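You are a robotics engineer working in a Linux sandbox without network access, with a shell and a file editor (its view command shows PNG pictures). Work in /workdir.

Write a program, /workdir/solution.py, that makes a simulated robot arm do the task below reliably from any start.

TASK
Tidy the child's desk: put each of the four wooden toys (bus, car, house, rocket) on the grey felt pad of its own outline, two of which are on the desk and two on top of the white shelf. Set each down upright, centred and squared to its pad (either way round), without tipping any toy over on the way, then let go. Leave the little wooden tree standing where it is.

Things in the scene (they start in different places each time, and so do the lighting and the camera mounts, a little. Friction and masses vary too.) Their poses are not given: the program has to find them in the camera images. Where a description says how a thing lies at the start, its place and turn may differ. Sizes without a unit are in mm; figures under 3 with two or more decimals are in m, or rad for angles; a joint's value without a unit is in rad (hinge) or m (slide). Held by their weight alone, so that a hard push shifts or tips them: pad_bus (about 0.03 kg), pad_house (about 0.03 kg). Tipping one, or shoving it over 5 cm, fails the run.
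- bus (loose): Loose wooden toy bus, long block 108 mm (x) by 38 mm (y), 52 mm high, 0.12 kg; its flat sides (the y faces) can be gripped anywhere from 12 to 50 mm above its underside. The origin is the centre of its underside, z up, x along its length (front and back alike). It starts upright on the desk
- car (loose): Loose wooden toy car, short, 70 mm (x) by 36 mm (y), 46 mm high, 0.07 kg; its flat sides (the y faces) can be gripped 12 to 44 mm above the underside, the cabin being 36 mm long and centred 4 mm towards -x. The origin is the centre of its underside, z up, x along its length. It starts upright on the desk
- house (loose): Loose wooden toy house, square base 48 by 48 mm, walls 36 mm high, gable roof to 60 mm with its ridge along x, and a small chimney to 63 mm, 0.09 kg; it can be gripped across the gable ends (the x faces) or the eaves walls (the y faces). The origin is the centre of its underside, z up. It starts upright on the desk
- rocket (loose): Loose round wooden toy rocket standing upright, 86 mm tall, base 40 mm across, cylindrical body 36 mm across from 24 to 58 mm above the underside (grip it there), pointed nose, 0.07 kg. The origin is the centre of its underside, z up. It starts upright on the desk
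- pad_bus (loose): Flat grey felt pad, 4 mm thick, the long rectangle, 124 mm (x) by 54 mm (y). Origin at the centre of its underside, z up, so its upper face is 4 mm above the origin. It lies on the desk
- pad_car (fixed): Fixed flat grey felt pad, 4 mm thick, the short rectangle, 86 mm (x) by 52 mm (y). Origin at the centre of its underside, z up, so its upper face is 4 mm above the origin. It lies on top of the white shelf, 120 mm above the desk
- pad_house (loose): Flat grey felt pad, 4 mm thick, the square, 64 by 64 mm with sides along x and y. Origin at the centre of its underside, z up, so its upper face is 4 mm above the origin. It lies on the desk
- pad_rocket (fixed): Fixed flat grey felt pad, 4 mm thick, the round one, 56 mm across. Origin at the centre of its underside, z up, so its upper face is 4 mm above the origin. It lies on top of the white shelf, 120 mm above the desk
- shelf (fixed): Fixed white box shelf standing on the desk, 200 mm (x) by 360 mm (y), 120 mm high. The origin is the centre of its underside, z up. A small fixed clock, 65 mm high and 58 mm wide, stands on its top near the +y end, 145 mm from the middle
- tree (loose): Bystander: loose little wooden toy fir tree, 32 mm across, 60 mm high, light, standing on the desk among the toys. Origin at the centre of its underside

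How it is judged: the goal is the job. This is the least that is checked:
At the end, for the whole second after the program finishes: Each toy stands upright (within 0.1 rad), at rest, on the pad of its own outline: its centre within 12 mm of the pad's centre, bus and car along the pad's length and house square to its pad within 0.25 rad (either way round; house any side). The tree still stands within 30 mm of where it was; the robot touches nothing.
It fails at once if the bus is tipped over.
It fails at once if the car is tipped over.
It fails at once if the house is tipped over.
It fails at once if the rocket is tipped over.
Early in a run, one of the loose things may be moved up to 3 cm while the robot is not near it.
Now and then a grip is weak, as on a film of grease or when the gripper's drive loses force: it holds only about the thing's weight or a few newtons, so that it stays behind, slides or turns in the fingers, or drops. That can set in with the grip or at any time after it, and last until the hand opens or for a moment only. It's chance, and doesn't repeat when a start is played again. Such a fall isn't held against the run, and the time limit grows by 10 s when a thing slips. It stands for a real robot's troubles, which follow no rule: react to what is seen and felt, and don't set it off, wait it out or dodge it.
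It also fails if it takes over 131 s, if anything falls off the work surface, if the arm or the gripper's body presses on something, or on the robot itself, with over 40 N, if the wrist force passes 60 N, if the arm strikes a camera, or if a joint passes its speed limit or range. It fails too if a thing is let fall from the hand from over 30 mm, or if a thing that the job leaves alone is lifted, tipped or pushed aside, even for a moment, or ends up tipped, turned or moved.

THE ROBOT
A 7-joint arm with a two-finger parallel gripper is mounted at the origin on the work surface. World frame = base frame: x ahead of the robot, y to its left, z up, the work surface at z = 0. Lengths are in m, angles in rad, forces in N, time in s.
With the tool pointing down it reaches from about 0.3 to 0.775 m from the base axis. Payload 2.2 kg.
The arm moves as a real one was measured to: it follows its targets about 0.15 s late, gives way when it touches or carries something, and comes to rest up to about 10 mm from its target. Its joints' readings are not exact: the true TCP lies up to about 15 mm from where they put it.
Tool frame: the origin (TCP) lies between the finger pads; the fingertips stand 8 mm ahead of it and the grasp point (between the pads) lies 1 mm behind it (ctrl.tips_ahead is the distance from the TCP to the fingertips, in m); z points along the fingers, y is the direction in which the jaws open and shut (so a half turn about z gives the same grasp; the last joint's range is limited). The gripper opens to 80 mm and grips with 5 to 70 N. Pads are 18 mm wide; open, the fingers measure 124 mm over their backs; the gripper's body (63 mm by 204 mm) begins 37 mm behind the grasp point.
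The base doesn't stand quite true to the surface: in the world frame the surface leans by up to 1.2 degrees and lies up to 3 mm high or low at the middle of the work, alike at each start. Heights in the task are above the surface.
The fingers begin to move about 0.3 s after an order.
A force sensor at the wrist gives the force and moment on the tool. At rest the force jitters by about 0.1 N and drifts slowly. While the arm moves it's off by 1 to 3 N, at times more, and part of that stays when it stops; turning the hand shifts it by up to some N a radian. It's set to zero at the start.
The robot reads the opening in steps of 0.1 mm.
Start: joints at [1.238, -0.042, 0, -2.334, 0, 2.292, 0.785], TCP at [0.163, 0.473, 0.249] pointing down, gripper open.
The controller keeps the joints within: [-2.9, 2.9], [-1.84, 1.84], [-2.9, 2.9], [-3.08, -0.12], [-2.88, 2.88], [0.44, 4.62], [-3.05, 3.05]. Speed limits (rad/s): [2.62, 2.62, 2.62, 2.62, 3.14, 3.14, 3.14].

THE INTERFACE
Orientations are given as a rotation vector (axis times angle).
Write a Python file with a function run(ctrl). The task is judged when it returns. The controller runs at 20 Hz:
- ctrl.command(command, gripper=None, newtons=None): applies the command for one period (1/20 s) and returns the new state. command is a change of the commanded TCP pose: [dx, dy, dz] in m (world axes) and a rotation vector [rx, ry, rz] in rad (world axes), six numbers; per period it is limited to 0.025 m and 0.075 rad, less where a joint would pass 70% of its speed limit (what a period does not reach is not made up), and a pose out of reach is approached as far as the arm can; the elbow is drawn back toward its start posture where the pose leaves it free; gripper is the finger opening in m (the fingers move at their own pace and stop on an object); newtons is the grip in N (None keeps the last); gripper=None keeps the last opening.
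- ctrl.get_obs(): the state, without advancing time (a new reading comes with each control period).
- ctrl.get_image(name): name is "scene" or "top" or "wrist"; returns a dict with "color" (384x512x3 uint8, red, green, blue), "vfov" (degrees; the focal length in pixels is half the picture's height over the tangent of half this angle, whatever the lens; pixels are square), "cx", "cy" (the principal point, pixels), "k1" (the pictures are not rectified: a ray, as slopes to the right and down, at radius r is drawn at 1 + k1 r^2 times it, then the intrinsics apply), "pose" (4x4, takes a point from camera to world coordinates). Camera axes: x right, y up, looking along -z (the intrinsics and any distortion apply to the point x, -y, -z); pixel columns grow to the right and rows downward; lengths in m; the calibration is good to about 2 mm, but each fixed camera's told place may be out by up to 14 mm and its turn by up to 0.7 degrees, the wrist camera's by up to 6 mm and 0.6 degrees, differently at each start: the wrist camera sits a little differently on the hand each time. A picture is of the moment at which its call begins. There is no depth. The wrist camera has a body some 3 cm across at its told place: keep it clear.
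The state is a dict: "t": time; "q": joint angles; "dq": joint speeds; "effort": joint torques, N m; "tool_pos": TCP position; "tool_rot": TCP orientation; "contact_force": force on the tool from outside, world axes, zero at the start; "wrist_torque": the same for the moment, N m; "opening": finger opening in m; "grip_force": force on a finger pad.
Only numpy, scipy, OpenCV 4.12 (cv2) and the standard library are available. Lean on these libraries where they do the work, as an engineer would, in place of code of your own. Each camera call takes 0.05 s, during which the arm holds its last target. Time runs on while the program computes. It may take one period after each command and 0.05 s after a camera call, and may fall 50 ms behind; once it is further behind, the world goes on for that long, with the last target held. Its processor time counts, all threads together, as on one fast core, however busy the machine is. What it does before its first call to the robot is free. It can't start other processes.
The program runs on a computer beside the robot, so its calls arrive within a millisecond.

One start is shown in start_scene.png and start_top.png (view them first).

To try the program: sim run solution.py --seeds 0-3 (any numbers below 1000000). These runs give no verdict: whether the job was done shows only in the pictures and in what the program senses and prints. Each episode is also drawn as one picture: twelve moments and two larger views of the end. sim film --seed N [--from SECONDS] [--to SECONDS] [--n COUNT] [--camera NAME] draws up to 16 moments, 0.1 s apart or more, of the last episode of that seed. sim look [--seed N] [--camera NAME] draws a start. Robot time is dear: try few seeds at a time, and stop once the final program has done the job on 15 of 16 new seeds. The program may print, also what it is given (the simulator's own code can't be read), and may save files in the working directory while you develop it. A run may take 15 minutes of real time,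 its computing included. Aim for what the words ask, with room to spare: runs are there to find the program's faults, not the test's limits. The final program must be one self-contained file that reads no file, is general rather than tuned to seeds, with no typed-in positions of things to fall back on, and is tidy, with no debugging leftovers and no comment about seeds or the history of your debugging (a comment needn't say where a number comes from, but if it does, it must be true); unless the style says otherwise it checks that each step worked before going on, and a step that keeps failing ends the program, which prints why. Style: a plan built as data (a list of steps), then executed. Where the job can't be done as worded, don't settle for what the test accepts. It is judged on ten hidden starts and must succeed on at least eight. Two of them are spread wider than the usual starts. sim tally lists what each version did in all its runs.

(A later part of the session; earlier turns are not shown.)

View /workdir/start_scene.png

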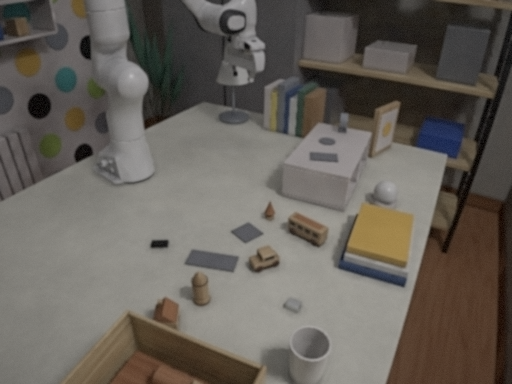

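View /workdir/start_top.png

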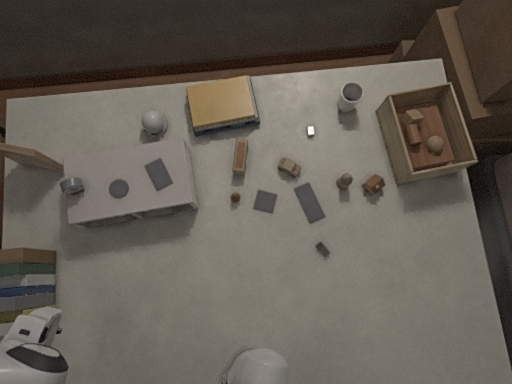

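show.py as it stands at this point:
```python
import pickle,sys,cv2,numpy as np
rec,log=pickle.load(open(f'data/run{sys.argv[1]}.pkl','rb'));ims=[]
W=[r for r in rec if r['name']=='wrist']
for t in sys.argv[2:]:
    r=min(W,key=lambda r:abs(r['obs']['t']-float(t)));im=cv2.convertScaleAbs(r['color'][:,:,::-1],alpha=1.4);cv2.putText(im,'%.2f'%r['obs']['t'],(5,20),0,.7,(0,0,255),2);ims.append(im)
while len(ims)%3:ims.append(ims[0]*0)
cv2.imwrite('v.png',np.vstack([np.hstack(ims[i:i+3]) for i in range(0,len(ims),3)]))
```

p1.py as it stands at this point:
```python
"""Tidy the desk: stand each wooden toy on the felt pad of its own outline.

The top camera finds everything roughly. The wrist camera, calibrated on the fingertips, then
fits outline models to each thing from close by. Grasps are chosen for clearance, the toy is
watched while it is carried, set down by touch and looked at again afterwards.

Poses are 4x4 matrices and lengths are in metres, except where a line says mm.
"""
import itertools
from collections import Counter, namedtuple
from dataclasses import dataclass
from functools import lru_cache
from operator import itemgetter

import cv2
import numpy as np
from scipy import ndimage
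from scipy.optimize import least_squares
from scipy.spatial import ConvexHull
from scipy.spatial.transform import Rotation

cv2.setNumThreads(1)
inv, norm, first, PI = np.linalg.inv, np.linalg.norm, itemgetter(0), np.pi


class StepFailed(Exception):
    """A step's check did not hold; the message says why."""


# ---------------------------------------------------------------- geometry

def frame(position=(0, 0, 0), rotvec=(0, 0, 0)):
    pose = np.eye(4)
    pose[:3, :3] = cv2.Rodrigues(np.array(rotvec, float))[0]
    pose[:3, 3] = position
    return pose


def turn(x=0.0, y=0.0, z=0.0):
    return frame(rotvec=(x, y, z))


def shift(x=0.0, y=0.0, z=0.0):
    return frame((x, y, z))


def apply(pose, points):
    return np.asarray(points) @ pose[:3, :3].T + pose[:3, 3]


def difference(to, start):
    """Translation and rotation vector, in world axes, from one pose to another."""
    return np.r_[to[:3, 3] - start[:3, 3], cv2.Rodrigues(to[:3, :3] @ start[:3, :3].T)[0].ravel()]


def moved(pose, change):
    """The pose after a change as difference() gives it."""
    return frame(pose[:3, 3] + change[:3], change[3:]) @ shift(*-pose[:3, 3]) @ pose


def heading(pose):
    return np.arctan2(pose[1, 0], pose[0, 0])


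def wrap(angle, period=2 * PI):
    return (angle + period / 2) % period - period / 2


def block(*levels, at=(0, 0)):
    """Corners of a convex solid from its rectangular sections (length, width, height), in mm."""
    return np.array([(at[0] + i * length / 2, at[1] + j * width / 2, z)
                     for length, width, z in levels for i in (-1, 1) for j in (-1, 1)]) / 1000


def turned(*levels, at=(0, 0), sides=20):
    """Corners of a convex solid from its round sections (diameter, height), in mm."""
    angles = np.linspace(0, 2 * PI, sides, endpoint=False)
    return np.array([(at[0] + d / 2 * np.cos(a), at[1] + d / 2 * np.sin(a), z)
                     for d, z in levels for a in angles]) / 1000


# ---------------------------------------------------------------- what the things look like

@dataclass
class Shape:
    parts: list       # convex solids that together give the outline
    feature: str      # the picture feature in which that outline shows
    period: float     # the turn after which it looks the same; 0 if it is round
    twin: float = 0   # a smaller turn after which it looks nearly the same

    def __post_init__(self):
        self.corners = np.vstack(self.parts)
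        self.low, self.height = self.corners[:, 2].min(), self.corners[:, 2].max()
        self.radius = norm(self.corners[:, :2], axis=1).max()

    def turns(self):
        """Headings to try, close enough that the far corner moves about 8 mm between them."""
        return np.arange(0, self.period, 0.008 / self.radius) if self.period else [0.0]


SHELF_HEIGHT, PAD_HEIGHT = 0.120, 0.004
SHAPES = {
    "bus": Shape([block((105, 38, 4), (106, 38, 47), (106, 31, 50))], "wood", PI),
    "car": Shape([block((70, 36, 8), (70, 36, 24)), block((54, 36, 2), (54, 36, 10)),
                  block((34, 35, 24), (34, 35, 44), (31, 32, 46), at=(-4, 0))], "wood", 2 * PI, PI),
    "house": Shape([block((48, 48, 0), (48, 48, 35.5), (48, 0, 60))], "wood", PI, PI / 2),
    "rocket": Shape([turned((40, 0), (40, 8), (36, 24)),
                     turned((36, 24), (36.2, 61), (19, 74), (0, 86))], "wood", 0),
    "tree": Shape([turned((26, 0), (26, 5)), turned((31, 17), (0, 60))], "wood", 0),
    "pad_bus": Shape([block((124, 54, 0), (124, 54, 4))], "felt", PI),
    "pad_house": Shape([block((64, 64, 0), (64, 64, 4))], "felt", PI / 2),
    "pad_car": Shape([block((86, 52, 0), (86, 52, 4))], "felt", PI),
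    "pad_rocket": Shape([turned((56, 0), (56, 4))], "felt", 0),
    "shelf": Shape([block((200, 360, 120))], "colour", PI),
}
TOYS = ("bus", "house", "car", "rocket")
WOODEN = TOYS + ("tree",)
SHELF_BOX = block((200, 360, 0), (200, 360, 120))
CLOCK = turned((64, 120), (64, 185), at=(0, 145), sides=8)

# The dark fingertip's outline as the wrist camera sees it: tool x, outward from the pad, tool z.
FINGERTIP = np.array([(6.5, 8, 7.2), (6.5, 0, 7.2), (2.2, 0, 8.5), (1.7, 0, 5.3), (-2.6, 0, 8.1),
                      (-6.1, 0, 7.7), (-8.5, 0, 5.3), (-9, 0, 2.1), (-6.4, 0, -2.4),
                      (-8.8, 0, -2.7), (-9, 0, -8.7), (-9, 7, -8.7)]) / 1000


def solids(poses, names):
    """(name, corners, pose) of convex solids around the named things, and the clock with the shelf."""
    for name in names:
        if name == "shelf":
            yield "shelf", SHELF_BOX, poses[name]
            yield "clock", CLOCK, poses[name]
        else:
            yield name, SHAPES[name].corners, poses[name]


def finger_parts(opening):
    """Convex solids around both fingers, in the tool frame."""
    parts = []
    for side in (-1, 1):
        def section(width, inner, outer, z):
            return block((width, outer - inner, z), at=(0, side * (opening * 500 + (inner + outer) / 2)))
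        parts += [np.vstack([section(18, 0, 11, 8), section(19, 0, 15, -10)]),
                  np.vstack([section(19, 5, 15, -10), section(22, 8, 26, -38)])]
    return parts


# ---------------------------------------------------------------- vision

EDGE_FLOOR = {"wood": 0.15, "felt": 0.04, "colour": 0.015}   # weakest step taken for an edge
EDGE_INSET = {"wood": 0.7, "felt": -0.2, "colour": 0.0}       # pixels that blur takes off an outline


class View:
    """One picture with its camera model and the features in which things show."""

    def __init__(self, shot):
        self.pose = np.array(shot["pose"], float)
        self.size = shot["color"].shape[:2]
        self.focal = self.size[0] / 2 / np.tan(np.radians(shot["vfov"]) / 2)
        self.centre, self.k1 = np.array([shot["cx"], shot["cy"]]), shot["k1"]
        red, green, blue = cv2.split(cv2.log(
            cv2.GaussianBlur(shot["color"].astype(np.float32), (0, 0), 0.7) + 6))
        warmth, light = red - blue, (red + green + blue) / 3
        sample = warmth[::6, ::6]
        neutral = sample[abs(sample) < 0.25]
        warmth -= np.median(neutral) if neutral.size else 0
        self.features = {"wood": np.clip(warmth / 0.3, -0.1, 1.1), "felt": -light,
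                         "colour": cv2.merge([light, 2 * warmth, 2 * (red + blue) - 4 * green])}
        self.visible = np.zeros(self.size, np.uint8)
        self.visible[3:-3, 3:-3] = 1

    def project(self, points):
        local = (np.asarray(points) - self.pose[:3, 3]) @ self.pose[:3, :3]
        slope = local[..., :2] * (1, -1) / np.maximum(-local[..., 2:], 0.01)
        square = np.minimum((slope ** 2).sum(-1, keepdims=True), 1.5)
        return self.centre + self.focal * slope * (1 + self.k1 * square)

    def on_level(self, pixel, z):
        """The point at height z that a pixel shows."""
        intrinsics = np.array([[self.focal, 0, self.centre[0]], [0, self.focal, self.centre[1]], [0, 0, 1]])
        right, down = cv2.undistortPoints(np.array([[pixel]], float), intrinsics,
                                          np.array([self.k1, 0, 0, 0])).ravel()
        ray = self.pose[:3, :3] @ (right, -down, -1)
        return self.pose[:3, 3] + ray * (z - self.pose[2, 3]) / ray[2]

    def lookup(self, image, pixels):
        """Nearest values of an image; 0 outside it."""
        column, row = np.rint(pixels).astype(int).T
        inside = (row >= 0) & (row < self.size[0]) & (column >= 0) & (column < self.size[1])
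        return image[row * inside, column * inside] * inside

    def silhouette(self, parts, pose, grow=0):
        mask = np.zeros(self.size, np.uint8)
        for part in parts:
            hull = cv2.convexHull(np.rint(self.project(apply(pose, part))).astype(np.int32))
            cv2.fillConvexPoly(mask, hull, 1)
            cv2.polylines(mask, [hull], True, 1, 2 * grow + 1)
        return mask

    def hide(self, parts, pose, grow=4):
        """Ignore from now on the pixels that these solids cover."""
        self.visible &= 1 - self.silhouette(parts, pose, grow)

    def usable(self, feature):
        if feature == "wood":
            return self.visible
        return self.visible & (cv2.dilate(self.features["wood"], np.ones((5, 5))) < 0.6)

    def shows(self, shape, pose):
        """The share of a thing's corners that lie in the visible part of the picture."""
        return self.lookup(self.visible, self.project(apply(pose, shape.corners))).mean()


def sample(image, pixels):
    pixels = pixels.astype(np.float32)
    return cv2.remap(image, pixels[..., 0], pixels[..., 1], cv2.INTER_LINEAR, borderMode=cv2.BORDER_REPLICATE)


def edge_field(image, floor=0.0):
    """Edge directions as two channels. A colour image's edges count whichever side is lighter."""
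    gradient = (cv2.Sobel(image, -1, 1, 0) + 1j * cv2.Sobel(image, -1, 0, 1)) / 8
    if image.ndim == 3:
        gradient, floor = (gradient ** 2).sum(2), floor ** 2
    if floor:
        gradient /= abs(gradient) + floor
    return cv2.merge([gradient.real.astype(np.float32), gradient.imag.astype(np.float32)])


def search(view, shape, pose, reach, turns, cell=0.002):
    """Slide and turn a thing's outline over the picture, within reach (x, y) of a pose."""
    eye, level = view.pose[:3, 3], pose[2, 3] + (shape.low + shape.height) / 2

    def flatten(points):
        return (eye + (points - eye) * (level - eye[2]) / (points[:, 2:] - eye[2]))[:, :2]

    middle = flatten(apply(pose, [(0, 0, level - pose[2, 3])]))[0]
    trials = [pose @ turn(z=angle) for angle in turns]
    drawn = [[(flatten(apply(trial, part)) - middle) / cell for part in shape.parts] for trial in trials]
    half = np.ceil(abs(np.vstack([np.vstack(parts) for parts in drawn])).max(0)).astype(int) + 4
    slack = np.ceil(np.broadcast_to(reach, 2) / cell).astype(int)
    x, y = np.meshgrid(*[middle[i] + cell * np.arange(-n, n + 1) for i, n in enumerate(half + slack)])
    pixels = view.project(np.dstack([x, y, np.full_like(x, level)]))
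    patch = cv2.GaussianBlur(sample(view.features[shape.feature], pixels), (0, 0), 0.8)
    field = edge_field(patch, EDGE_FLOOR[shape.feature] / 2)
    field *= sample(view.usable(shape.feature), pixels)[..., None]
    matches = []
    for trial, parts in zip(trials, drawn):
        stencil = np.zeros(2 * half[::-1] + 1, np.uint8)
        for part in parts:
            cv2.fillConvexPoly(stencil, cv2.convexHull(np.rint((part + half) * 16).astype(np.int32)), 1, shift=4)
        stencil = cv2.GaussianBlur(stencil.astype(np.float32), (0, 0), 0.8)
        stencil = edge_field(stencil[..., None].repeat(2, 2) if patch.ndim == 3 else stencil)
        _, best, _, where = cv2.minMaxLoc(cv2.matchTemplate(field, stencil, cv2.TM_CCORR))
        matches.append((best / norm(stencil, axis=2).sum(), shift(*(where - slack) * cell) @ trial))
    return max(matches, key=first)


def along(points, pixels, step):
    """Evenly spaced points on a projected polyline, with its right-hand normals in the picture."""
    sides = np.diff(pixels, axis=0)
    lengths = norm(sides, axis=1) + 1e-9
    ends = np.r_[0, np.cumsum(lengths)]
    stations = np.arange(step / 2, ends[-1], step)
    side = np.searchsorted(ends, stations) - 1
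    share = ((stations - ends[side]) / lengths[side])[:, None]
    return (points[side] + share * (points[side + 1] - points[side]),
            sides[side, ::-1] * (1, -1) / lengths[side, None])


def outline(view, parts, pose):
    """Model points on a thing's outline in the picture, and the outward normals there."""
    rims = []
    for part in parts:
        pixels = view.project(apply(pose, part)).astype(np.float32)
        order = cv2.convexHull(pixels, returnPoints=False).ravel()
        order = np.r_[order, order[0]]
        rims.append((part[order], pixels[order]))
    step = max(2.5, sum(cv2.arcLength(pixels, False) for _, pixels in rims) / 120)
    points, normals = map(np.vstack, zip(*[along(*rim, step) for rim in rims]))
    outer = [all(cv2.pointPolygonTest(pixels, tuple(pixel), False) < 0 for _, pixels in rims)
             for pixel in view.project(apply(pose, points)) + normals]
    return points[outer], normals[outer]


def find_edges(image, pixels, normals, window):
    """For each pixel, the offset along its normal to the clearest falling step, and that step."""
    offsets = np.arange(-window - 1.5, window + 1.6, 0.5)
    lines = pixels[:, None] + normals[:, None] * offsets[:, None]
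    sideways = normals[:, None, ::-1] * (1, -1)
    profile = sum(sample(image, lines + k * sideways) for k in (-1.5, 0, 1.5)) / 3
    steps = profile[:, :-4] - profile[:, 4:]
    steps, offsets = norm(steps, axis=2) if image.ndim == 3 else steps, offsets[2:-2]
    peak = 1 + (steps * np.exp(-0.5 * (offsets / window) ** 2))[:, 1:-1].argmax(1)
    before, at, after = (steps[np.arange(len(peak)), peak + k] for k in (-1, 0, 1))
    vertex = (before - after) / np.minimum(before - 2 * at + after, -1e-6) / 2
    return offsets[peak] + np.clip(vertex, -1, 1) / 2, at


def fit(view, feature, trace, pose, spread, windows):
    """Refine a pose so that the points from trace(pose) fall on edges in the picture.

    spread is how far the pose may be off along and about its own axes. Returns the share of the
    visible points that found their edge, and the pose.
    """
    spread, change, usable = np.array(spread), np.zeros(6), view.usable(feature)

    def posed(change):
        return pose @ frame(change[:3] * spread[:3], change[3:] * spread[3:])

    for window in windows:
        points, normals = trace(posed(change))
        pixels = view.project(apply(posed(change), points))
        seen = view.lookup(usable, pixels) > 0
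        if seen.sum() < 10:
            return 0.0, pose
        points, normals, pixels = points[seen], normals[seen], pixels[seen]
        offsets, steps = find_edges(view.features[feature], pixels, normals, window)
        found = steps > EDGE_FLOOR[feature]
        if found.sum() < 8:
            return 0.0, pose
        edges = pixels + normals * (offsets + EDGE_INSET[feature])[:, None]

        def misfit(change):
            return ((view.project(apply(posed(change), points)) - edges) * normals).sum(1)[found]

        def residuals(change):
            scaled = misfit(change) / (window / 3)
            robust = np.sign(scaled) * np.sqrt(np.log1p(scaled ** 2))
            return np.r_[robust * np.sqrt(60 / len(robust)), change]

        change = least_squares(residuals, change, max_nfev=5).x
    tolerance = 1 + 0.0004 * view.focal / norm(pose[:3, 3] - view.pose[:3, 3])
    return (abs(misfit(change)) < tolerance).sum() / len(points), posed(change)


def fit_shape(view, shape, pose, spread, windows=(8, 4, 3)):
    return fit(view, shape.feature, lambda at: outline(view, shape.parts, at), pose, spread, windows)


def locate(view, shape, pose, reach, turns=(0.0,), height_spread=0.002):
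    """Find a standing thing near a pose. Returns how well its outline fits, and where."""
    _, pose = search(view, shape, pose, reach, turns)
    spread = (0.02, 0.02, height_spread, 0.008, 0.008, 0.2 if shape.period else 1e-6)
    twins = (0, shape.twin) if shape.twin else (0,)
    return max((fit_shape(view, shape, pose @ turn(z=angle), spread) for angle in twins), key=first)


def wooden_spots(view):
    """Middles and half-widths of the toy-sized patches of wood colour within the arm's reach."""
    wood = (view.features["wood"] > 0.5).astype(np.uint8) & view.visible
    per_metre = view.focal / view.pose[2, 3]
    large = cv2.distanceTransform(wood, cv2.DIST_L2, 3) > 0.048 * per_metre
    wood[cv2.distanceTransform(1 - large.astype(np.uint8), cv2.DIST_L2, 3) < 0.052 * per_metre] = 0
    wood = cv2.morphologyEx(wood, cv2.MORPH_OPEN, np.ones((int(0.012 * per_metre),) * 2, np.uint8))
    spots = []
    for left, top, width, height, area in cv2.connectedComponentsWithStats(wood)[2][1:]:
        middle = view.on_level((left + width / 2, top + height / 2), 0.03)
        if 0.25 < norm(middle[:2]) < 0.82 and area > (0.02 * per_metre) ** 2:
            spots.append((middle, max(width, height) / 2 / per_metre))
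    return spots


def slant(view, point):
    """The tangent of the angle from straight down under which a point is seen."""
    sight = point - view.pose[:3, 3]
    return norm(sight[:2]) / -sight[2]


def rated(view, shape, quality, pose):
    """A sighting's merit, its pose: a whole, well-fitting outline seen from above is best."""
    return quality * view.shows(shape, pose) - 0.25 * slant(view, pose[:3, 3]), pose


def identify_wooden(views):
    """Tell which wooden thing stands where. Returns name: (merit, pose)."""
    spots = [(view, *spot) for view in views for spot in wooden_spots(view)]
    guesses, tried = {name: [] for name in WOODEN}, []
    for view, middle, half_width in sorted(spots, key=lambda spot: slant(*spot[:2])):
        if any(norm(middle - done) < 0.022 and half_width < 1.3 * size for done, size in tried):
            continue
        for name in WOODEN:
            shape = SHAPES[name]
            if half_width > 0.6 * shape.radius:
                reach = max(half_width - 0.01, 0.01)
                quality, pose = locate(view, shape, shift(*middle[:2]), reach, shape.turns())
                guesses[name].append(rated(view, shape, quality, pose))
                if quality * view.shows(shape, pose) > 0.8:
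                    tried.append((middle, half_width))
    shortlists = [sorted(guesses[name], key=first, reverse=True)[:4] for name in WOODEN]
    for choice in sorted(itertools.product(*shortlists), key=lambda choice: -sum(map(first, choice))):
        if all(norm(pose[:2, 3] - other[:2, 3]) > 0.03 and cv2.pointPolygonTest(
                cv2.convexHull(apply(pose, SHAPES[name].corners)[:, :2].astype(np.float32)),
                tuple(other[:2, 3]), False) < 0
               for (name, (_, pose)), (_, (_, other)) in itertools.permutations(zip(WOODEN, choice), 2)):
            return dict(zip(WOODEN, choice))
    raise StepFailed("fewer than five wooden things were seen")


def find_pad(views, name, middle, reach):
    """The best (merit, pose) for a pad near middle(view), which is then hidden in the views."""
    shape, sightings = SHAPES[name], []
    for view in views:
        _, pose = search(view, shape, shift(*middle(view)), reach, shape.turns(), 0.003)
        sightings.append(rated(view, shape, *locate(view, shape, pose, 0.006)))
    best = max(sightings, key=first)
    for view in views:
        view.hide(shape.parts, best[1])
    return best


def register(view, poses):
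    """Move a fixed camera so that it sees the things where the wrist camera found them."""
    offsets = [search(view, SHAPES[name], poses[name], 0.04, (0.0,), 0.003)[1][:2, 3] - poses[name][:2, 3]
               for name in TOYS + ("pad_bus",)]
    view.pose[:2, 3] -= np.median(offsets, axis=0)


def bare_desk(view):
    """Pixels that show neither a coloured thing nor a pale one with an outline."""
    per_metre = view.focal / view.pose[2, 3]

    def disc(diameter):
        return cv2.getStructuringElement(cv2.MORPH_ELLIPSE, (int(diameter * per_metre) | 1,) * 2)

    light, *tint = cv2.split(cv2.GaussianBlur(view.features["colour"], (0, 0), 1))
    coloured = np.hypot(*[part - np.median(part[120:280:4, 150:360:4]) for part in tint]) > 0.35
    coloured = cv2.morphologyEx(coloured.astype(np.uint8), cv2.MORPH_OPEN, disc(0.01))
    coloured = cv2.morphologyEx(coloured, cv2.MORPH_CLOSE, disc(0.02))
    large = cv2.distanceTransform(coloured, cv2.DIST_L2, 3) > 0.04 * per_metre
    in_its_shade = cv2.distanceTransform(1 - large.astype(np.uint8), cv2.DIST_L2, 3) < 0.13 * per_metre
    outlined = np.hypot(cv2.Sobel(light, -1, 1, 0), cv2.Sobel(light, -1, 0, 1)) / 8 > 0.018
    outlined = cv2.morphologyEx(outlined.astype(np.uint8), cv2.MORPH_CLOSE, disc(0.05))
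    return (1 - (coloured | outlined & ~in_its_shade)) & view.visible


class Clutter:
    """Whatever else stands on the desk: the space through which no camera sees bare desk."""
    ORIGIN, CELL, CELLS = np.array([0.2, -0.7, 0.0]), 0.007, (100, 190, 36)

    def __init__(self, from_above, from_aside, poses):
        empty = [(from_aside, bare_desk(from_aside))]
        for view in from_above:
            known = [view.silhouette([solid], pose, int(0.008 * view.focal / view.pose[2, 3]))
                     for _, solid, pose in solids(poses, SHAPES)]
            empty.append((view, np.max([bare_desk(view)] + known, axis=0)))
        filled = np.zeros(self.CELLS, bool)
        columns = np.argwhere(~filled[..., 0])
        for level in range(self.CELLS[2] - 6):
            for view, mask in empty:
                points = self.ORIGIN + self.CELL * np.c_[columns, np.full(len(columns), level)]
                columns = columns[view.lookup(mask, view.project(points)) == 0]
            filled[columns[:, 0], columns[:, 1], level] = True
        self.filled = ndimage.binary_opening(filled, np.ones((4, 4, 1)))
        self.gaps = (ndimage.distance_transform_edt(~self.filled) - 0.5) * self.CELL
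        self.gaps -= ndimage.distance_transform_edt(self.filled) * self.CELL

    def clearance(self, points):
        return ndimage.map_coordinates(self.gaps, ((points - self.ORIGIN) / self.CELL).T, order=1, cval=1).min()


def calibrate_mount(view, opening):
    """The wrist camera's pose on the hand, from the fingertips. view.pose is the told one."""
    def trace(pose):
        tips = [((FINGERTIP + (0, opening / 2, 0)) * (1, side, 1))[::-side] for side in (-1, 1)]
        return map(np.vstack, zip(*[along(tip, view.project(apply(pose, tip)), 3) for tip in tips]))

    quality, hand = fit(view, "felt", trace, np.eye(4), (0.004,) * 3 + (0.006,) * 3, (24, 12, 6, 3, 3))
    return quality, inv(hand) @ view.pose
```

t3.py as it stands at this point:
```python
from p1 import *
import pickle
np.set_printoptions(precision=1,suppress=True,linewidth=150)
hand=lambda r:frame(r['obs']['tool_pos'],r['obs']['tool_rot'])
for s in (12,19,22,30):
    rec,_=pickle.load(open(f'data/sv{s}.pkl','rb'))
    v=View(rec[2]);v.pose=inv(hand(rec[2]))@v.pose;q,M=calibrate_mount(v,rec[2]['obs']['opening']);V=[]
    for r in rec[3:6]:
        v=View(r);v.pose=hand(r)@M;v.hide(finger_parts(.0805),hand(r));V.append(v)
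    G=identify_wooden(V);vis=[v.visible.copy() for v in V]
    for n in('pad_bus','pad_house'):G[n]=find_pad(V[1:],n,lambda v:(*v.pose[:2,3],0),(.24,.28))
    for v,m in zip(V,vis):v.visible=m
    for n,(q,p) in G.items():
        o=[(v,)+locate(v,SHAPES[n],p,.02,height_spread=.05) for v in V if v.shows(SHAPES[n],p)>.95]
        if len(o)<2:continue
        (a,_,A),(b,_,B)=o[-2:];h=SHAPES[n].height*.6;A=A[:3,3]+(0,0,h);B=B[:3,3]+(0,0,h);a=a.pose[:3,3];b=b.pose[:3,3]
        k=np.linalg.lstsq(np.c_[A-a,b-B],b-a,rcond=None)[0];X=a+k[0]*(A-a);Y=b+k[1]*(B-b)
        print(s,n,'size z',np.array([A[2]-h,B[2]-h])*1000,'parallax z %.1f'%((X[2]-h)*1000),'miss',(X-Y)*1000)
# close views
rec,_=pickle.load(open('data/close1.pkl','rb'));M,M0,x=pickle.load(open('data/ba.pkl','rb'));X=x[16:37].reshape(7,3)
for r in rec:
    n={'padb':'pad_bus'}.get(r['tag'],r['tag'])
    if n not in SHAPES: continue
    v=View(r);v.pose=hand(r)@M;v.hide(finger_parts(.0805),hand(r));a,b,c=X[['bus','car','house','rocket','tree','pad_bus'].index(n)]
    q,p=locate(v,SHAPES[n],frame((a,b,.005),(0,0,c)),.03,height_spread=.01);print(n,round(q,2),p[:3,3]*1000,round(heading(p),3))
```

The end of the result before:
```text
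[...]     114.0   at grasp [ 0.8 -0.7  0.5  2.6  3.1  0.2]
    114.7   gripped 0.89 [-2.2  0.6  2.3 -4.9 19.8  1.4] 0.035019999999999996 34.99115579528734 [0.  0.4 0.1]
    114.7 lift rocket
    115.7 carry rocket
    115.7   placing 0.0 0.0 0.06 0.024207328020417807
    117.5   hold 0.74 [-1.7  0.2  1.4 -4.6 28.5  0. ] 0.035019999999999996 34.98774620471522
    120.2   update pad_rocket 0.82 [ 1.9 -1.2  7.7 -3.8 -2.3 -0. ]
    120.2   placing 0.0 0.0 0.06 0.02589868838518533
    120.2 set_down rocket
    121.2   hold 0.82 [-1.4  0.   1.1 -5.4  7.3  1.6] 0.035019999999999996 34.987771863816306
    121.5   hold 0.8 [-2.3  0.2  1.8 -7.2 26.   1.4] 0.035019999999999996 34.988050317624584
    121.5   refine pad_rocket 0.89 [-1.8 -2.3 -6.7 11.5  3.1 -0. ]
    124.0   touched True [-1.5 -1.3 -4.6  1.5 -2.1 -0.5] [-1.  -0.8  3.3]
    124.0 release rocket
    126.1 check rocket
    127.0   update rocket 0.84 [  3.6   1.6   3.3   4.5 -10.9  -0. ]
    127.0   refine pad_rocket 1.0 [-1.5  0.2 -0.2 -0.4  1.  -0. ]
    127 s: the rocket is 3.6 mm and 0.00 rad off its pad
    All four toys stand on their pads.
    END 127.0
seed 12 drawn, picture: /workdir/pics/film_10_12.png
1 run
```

```bash
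cd /workdir; ls -la data/*.pkl | tail -12; sim film --seed 12 --from 47 --to 54.5 --n 16 --camera scene; sim film --seed 12 --from 19.5 --to 54.5 --n 16 --camera wrist
```

View /workdir/pics/film_10_12.png

```text
-rw-r--r-- 1 agent agent     1865 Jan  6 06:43 data/ba.pkl
-rw-r--r-- 1 agent agent 14750700 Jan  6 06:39 data/close1.pkl
-rw-r--r-- 1 agent agent  6023526 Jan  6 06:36 data/p_2173730.pkl
-rw-r--r-- 1 agent agent 67108864 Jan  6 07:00 data/run12.pkl
-rw-r--r-- 1 agent agent 11487435 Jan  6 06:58 data/run20.pkl
-rw-r--r-- 1 agent agent  4186605 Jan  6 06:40 data/sv12.pkl
-rw-r--r-- 1 agent agent  4186605 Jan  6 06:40 data/sv19.pkl
-rw-r--r-- 1 agent agent  4186605 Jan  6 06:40 data/sv21.pkl
-rw-r--r-- 1 agent agent  4186605 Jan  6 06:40 data/sv22.pkl
-rw-r--r-- 1 agent agent  4186605 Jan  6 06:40 data/sv25.pkl
-rw-r--r-- 1 agent agent  4186605 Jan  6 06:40 data/sv30.pkl
-rw-r--r-- 1 agent agent   156305 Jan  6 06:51 data/tops.pkl
picture: /workdir/pics/part_0_12.png
picture: /workdir/pics/part_1_12.png
```

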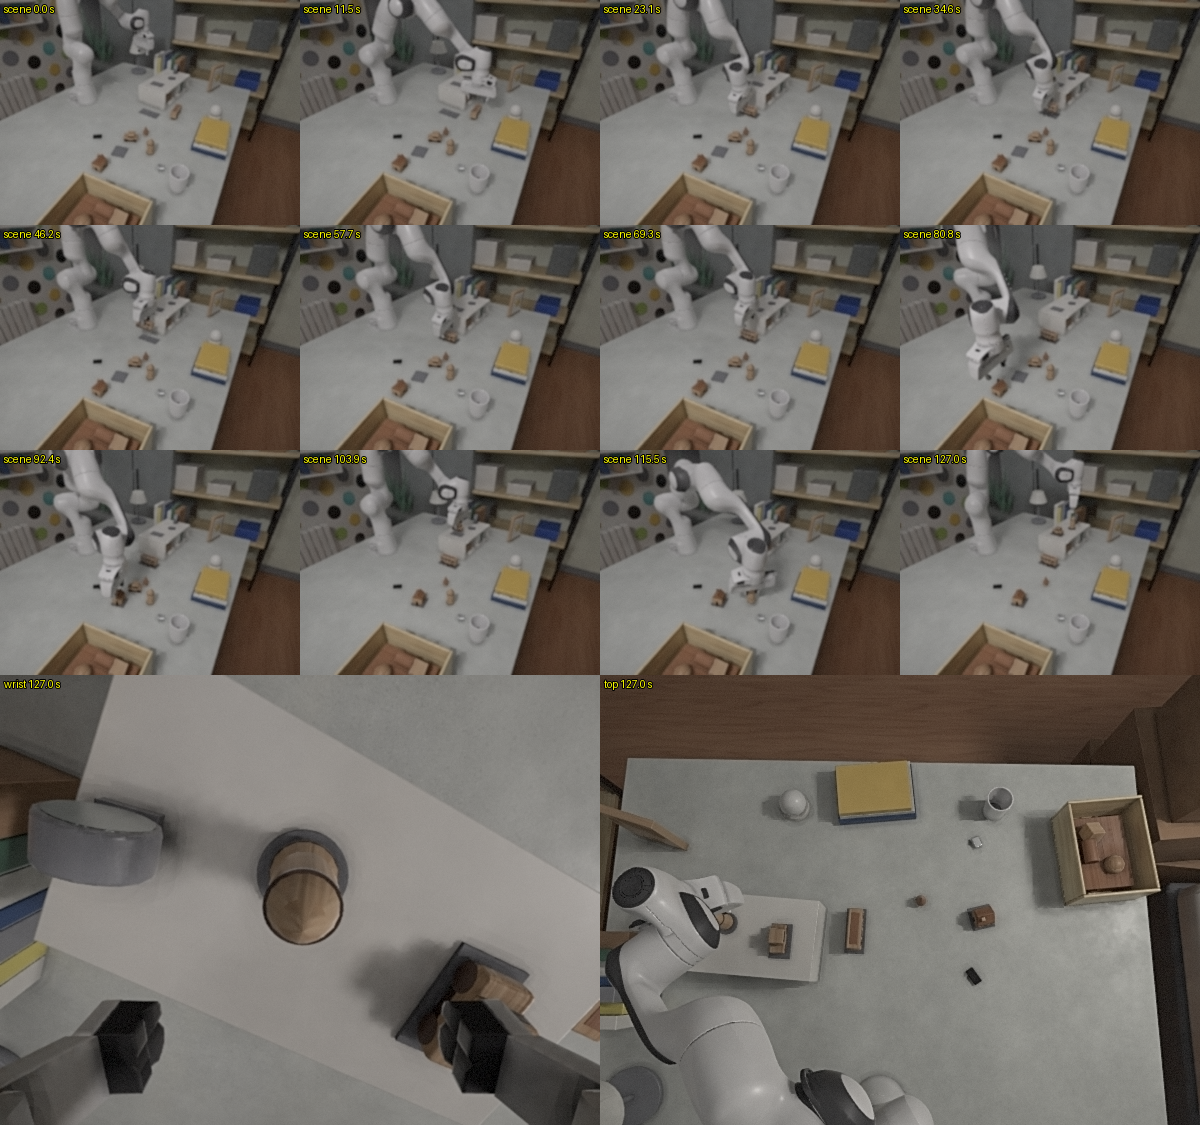

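View /workdir/pics/part_1_12.png

```bash
cd /workdir; python3 - <<'E'
import pickle,io,numpy as np,cv2
b=open('data/run12.pkl','rb').read()
u=pickle._Unpickler(io.BytesIO(b))
try:u.load()
except Exception as e:print(type(e))
rec=[m for m in u.memo.values() if isinstance(m,dict) and 'color' in m and 'obs' in m]
print(len(rec),rec[-1]['obs']['t']);pickle.dump((rec,[]),open('data/run12.pkl','wb'))
E
python3 show.py 12 20.5 31.3 32.3 33.5 44.1 46.5 54.4 75.5 76.5
```

View /workdir/v.png

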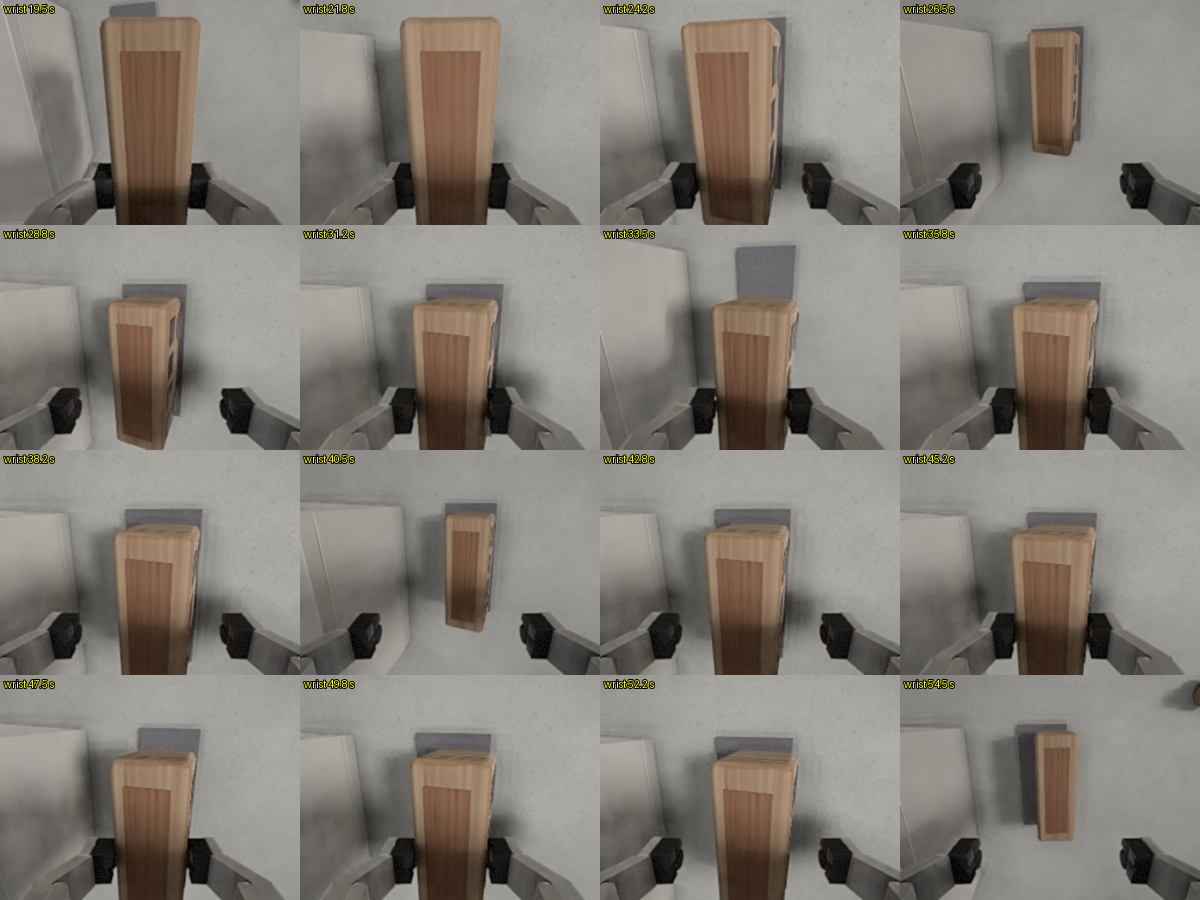

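```text
<class '_pickle.UnpicklingError'>
112 126.95
```

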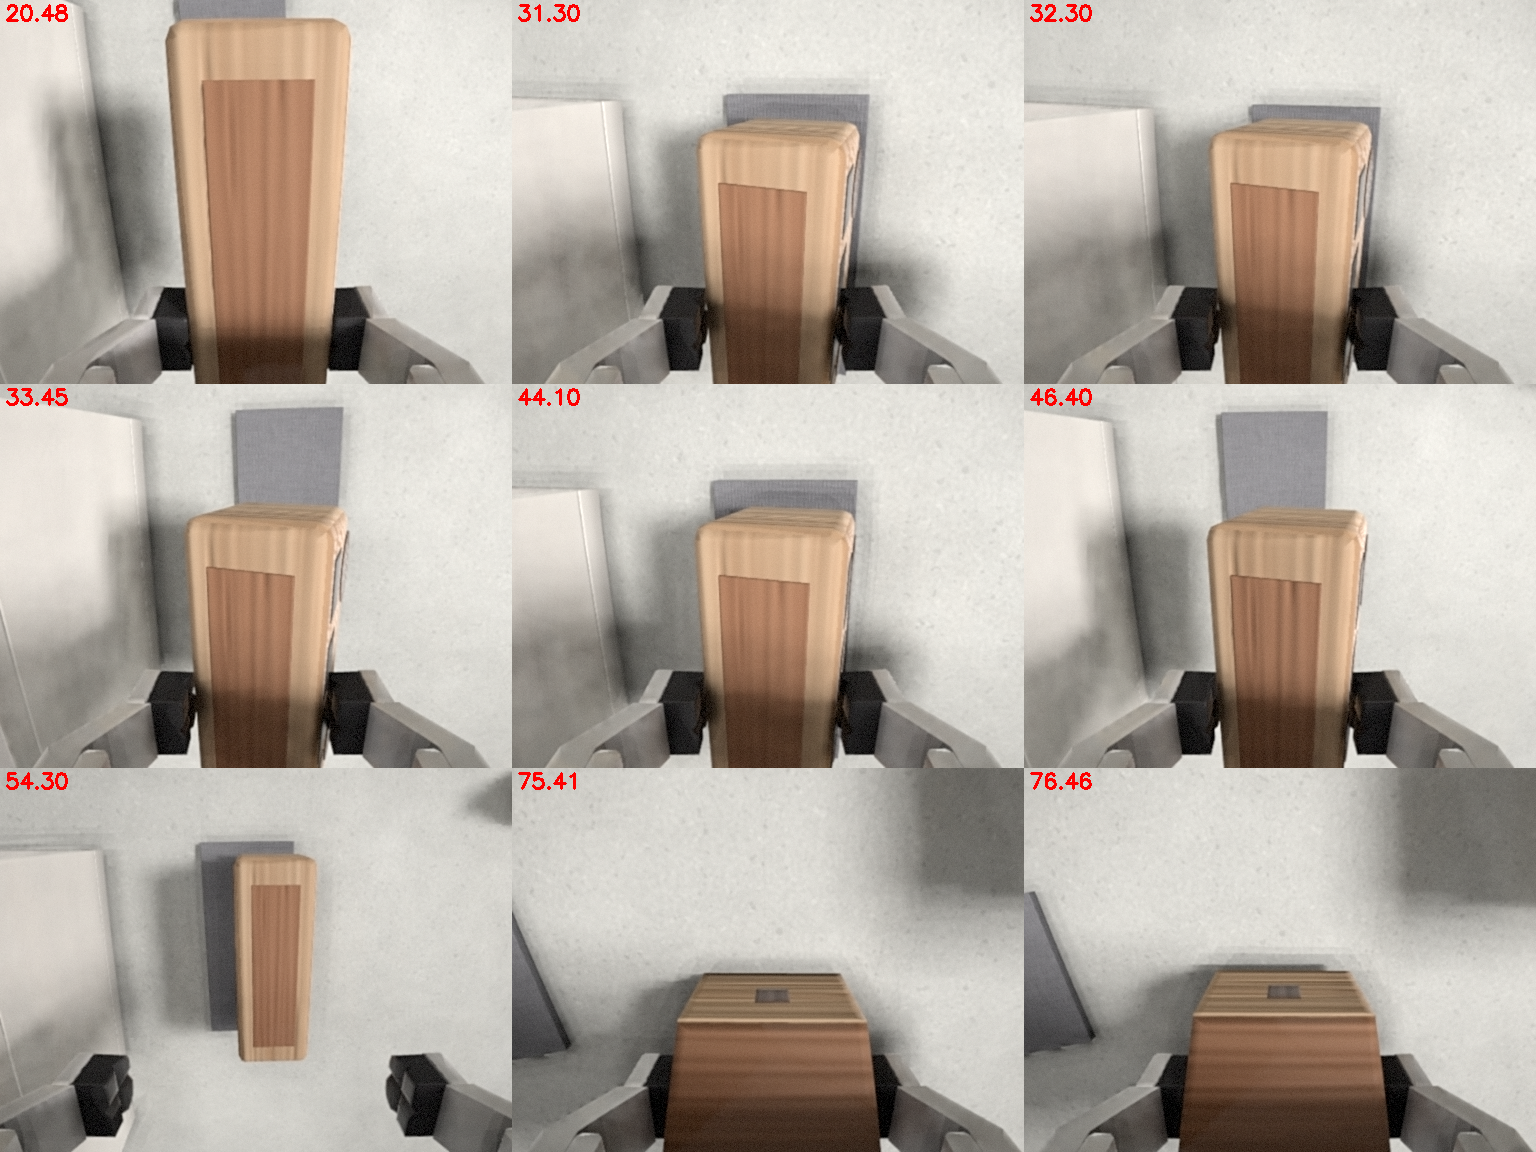

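```bash
cd /workdir; cat > t5.py <<'E'
exec(open('p1.py').read())
import pickle
np.set_printoptions(precision=1,suppress=True,linewidth=200)
rec,_=pickle.load(open('data/run12.pkl','rb'));W=[r for r in rec if r['name']=='wrist']
hand=lambda r:frame(r['obs']['tool_pos'],r['obs']['tool_rot'])
v=View(W[0]);v.pose=inv(hand(W[0]))@v.pose;q,M=calibrate_mount(v,.0805);ims=[]
for t,n,p in ((46.45,'pad_bus',(.451,.069,0)),(87.45,'pad_house',(.484,-.289,0)),(101.85,'pad_car',(.416,.244,.125)),(120.15,'pad_rocket',(.459,.38,.125))):
    r=min(W,key=lambda r:abs(r['obs']['t']-t));v=View(r);v.pose=hand(r)@M
    q,P=locate(v,SHAPES[n],shift(*p),.03,SHAPES[n].turns(),.02);print(n,q,P[:3,3]*1000,v.pose[:3,3]*1000)
    pts,N=outline(v,SHAPES[n].parts,P);uv=v.project(apply(P,pts));c=uv.mean(0)-(0,15);A=np.array([[4,0,380-4*c[0]],[0,4,300-4*c[1]]])
    im=cv2.warpAffine(cv2.convertScaleAbs(r['color'][:,:,::-1],alpha=1.4),A,(760,600),flags=cv2.INTER_CUBIC)
    for u in uv@A[:,:2].T+A[:,2]:cv2.circle(im,tuple(np.rint(u).astype(int).tolist()),1,(0,255,0),-1)
    ims.append(im)
cv2.imwrite('v.png',np.vstack([np.hstack(ims[:2]),np.hstack(ims[2:])]))
E
python3 t5.py
```

View /workdir/v.png

```text
pad_bus 0.9814814814814815 [450.7  68.3  17. ] [493.5  65.5 200.8]
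pad_house 0.7666666666666667 [ 487.7 -283.5    8.9] [ 484.2 -275.3  188.9]
pad_car 0.989247311827957 [412.5 241.5 140.1] [442.  243.4 318.8]
pad_rocket 0.8333333333333334 [461.3 378.4 142. ] [489.3 397.1 325.4]
```

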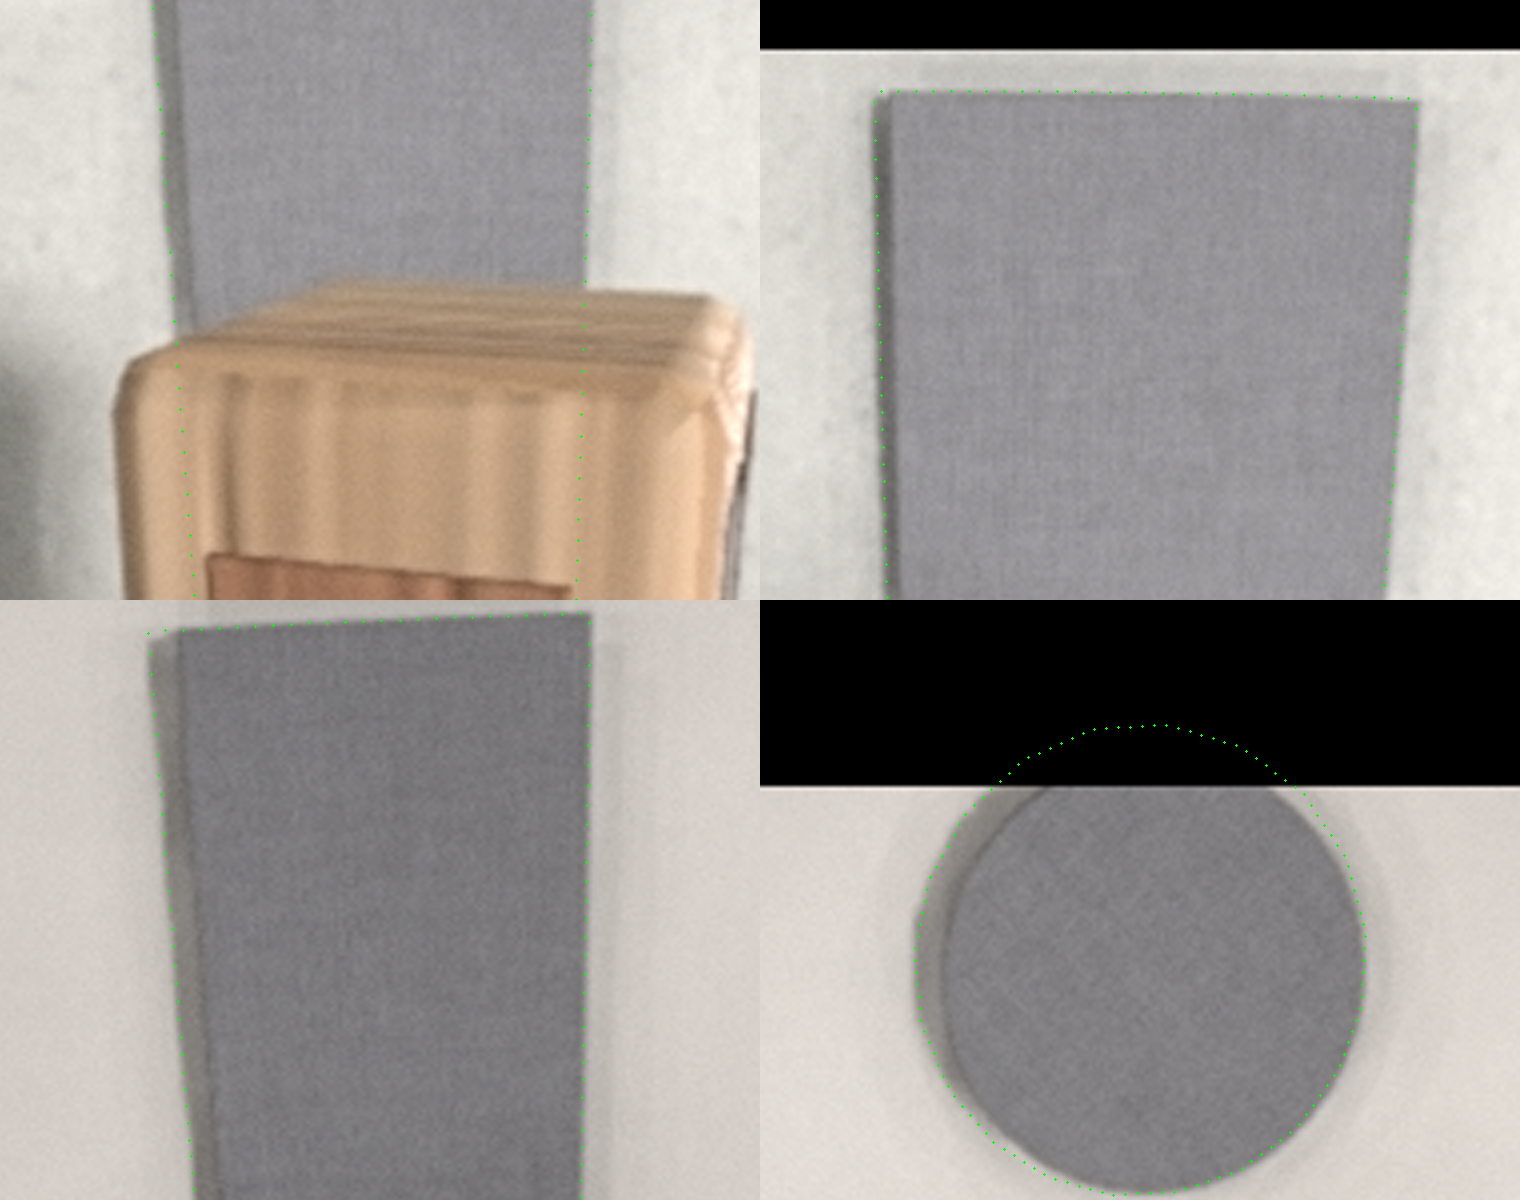

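```bash
cd /workdir; python3 - <<'E'
s=open('/workdir/p1.py').read()
def rep(a,b):
    global s
    assert a in s,a
    s=s.replace(a,b)
s=s.replace('"felt"','"dark"')
rep('''EDGE_FLOOR = {"wood": 0.15, "dark": 0.04, "colour": 0.015}   # weakest step taken for an edge
EDGE_INSET = {"wood": 0.7, "dark": -0.2, "colour": 0.0}       # pixels that blur takes off an outline''',
'''EDGE_FLOOR = {"wood": 0.15, "dark": 0.04, "colour": 0.015}   # weakest step taken for an edge
FELT_STEP = 0.07    # a step in colour that is more than the felt's own grain
WOOD_INSET = 0.7    # pixels that blur takes off a wooden outline''')
rep('''def find_edges(image, pixels, normals, window):
    """For each pixel, the offset along its normal to the clearest falling step, and that step."""''',
'''def find_edges(image, pixels, normals, window, innermost):
    """For each pixel, the offset along its normal to the clearest (or innermost) edge, and its step."""''')
rep('''    before, at, after = (steps''','''    if innermost:
        crests = (steps[:, 1:-1] > FELT_STEP) & (steps[:, 1:-1] >= np.maximum(steps[:, :-2], steps[:, 2:]))
        peak = np.where(crests.any(1), 1 + crests.argmax(1), peak)
    before, at, after = (steps''')
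rep("pose, spread, windows):\n    \"\"\"Refine","pose, spread, windows, innermost=False):\n    \"\"\"Refine")
rep("pixels, normals, window)\n        found","pixels, normals, window, innermost)\n        found")
rep("(offsets + EDGE_INSET[feature])",'(offsets + WOOD_INSET * (feature == "wood"))')
rep('''    return fit(view, shape.feature, lambda at: outline(view, shape.parts, at), pose, spread, windows)
''','''    def trace(at):
        return outline(view, shape.parts, at)

    quality, pose = fit(view, shape.feature, trace, pose, spread, windows)
    if shape.feature == "dark" and quality:
        # A pad's shadow is as dark as the pad, so the true edge is the innermost one.
        shadow = 0.004 * view.focal / norm(pose[:3, 3] - view.pose[:3, 3])
        return fit(view, "colour", trace, pose, spread, (max(3, round(shadow)), 3), innermost=True)
    return quality, pose
''')
open('/workdir/p1.py','w').write(s)
s=open('/workdir/t5.py').read()
s=s.replace("q,P=locate","v.hide(finger_parts(r['obs']['opening']),hand(r));q,P=locate").replace(",.02);",",.006);").replace(".069,0)",".069,.006)").replace("-.289,0)","-.289,.006)").replace(".125",".131")
open('/workdir/t5.py','w').write(s)
E
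python3 t5.py; sed -i 's/^# close views/raise SystemExit/' t3.py; python3 t3.py | grep pad;  sed -i 's/^raise SystemExit/# close views/' t3.py; python3 t3.py | tail -16
```

View /workdir/v.png

```text
pad_bus 1.0 [451.9  66.8   7.1] [493.7  65.5 200.8]
pad_house 0.9916666666666667 [ 488.6 -284.6    5.3] [ 484.4 -275.2  188.9]
pad_car 1.0 [413.5 239.3 127.7] [442.2 243.4 318.9]
pad_rocket 0.9473684210526315 [459.1 375.4 132.3] [489.5 397.1 325.4]
12 pad_bus size z [ 0.7 11.3] parallax z 5.5 miss [ 4.2  0.5 -0.7]
12 pad_house size z [-2.5  6.5] parallax z 4.7 miss [ 6.4  0.1 -0.6]
19 pad_bus size z [2.4 6.1] parallax z 3.5 miss [6.1 0.1 0.2]
19 pad_house size z [-11.8  12. ] parallax z 8.5 miss [4.9 0.4 0.6]
22 pad_bus size z [ 7.4 -4. ] parallax z 2.1 miss [ 6.3  0.1 -0.4]
22 pad_house size z [  4.5 -12.1] parallax z -0.2 miss [ 5.6  0.1 -0.9]
30 pad_bus size z [0.2 5.3] parallax z 1.3 miss [ 5.6  0.1 -1.2]
30 pad_house size z [ 2.6 11. ] parallax z 4.4 miss [ 3.4  0.4 -0.3]
pad_bus 0.98 [ 452.8 -252.3    9.5] -0.358
pad_bus 0.99 [ 452.5 -249.9    6.3] -0.354
pad_bus 0.99 [ 452.4 -251.     7. ] -0.353
pad_bus 0.96 [ 453.6 -250.6    9. ] -0.353
bus 0.98 [679.3 -80.    9.9] 0.962
bus 0.93 [678.8 -81.9   8.4] 0.96
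bus 1.0 [679.5 -80.5  11.9] 0.963
rocket 0.99 [ 623.5 -213.7    8.5] -0.125
rocket 0.96 [ 622.6 -216.2    6. ] -0.125
rocket 0.94 [ 625.  -213.1    7.9] -0.125
house 0.98 [ 601.9 -404.3   -2.3] 1.313
house 0.98 [ 603.3 -404.4    4.9] 1.3
house 0.86 [ 601.1 -405.8   -5.4] 1.313
car 0.98 [ 475.8 -446.9    7. ] 0.162
car 0.88 [ 472.9 -452.5    0.4] 0.159
car 0.85 [ 477.4 -447.6    4.2] -2.943
```

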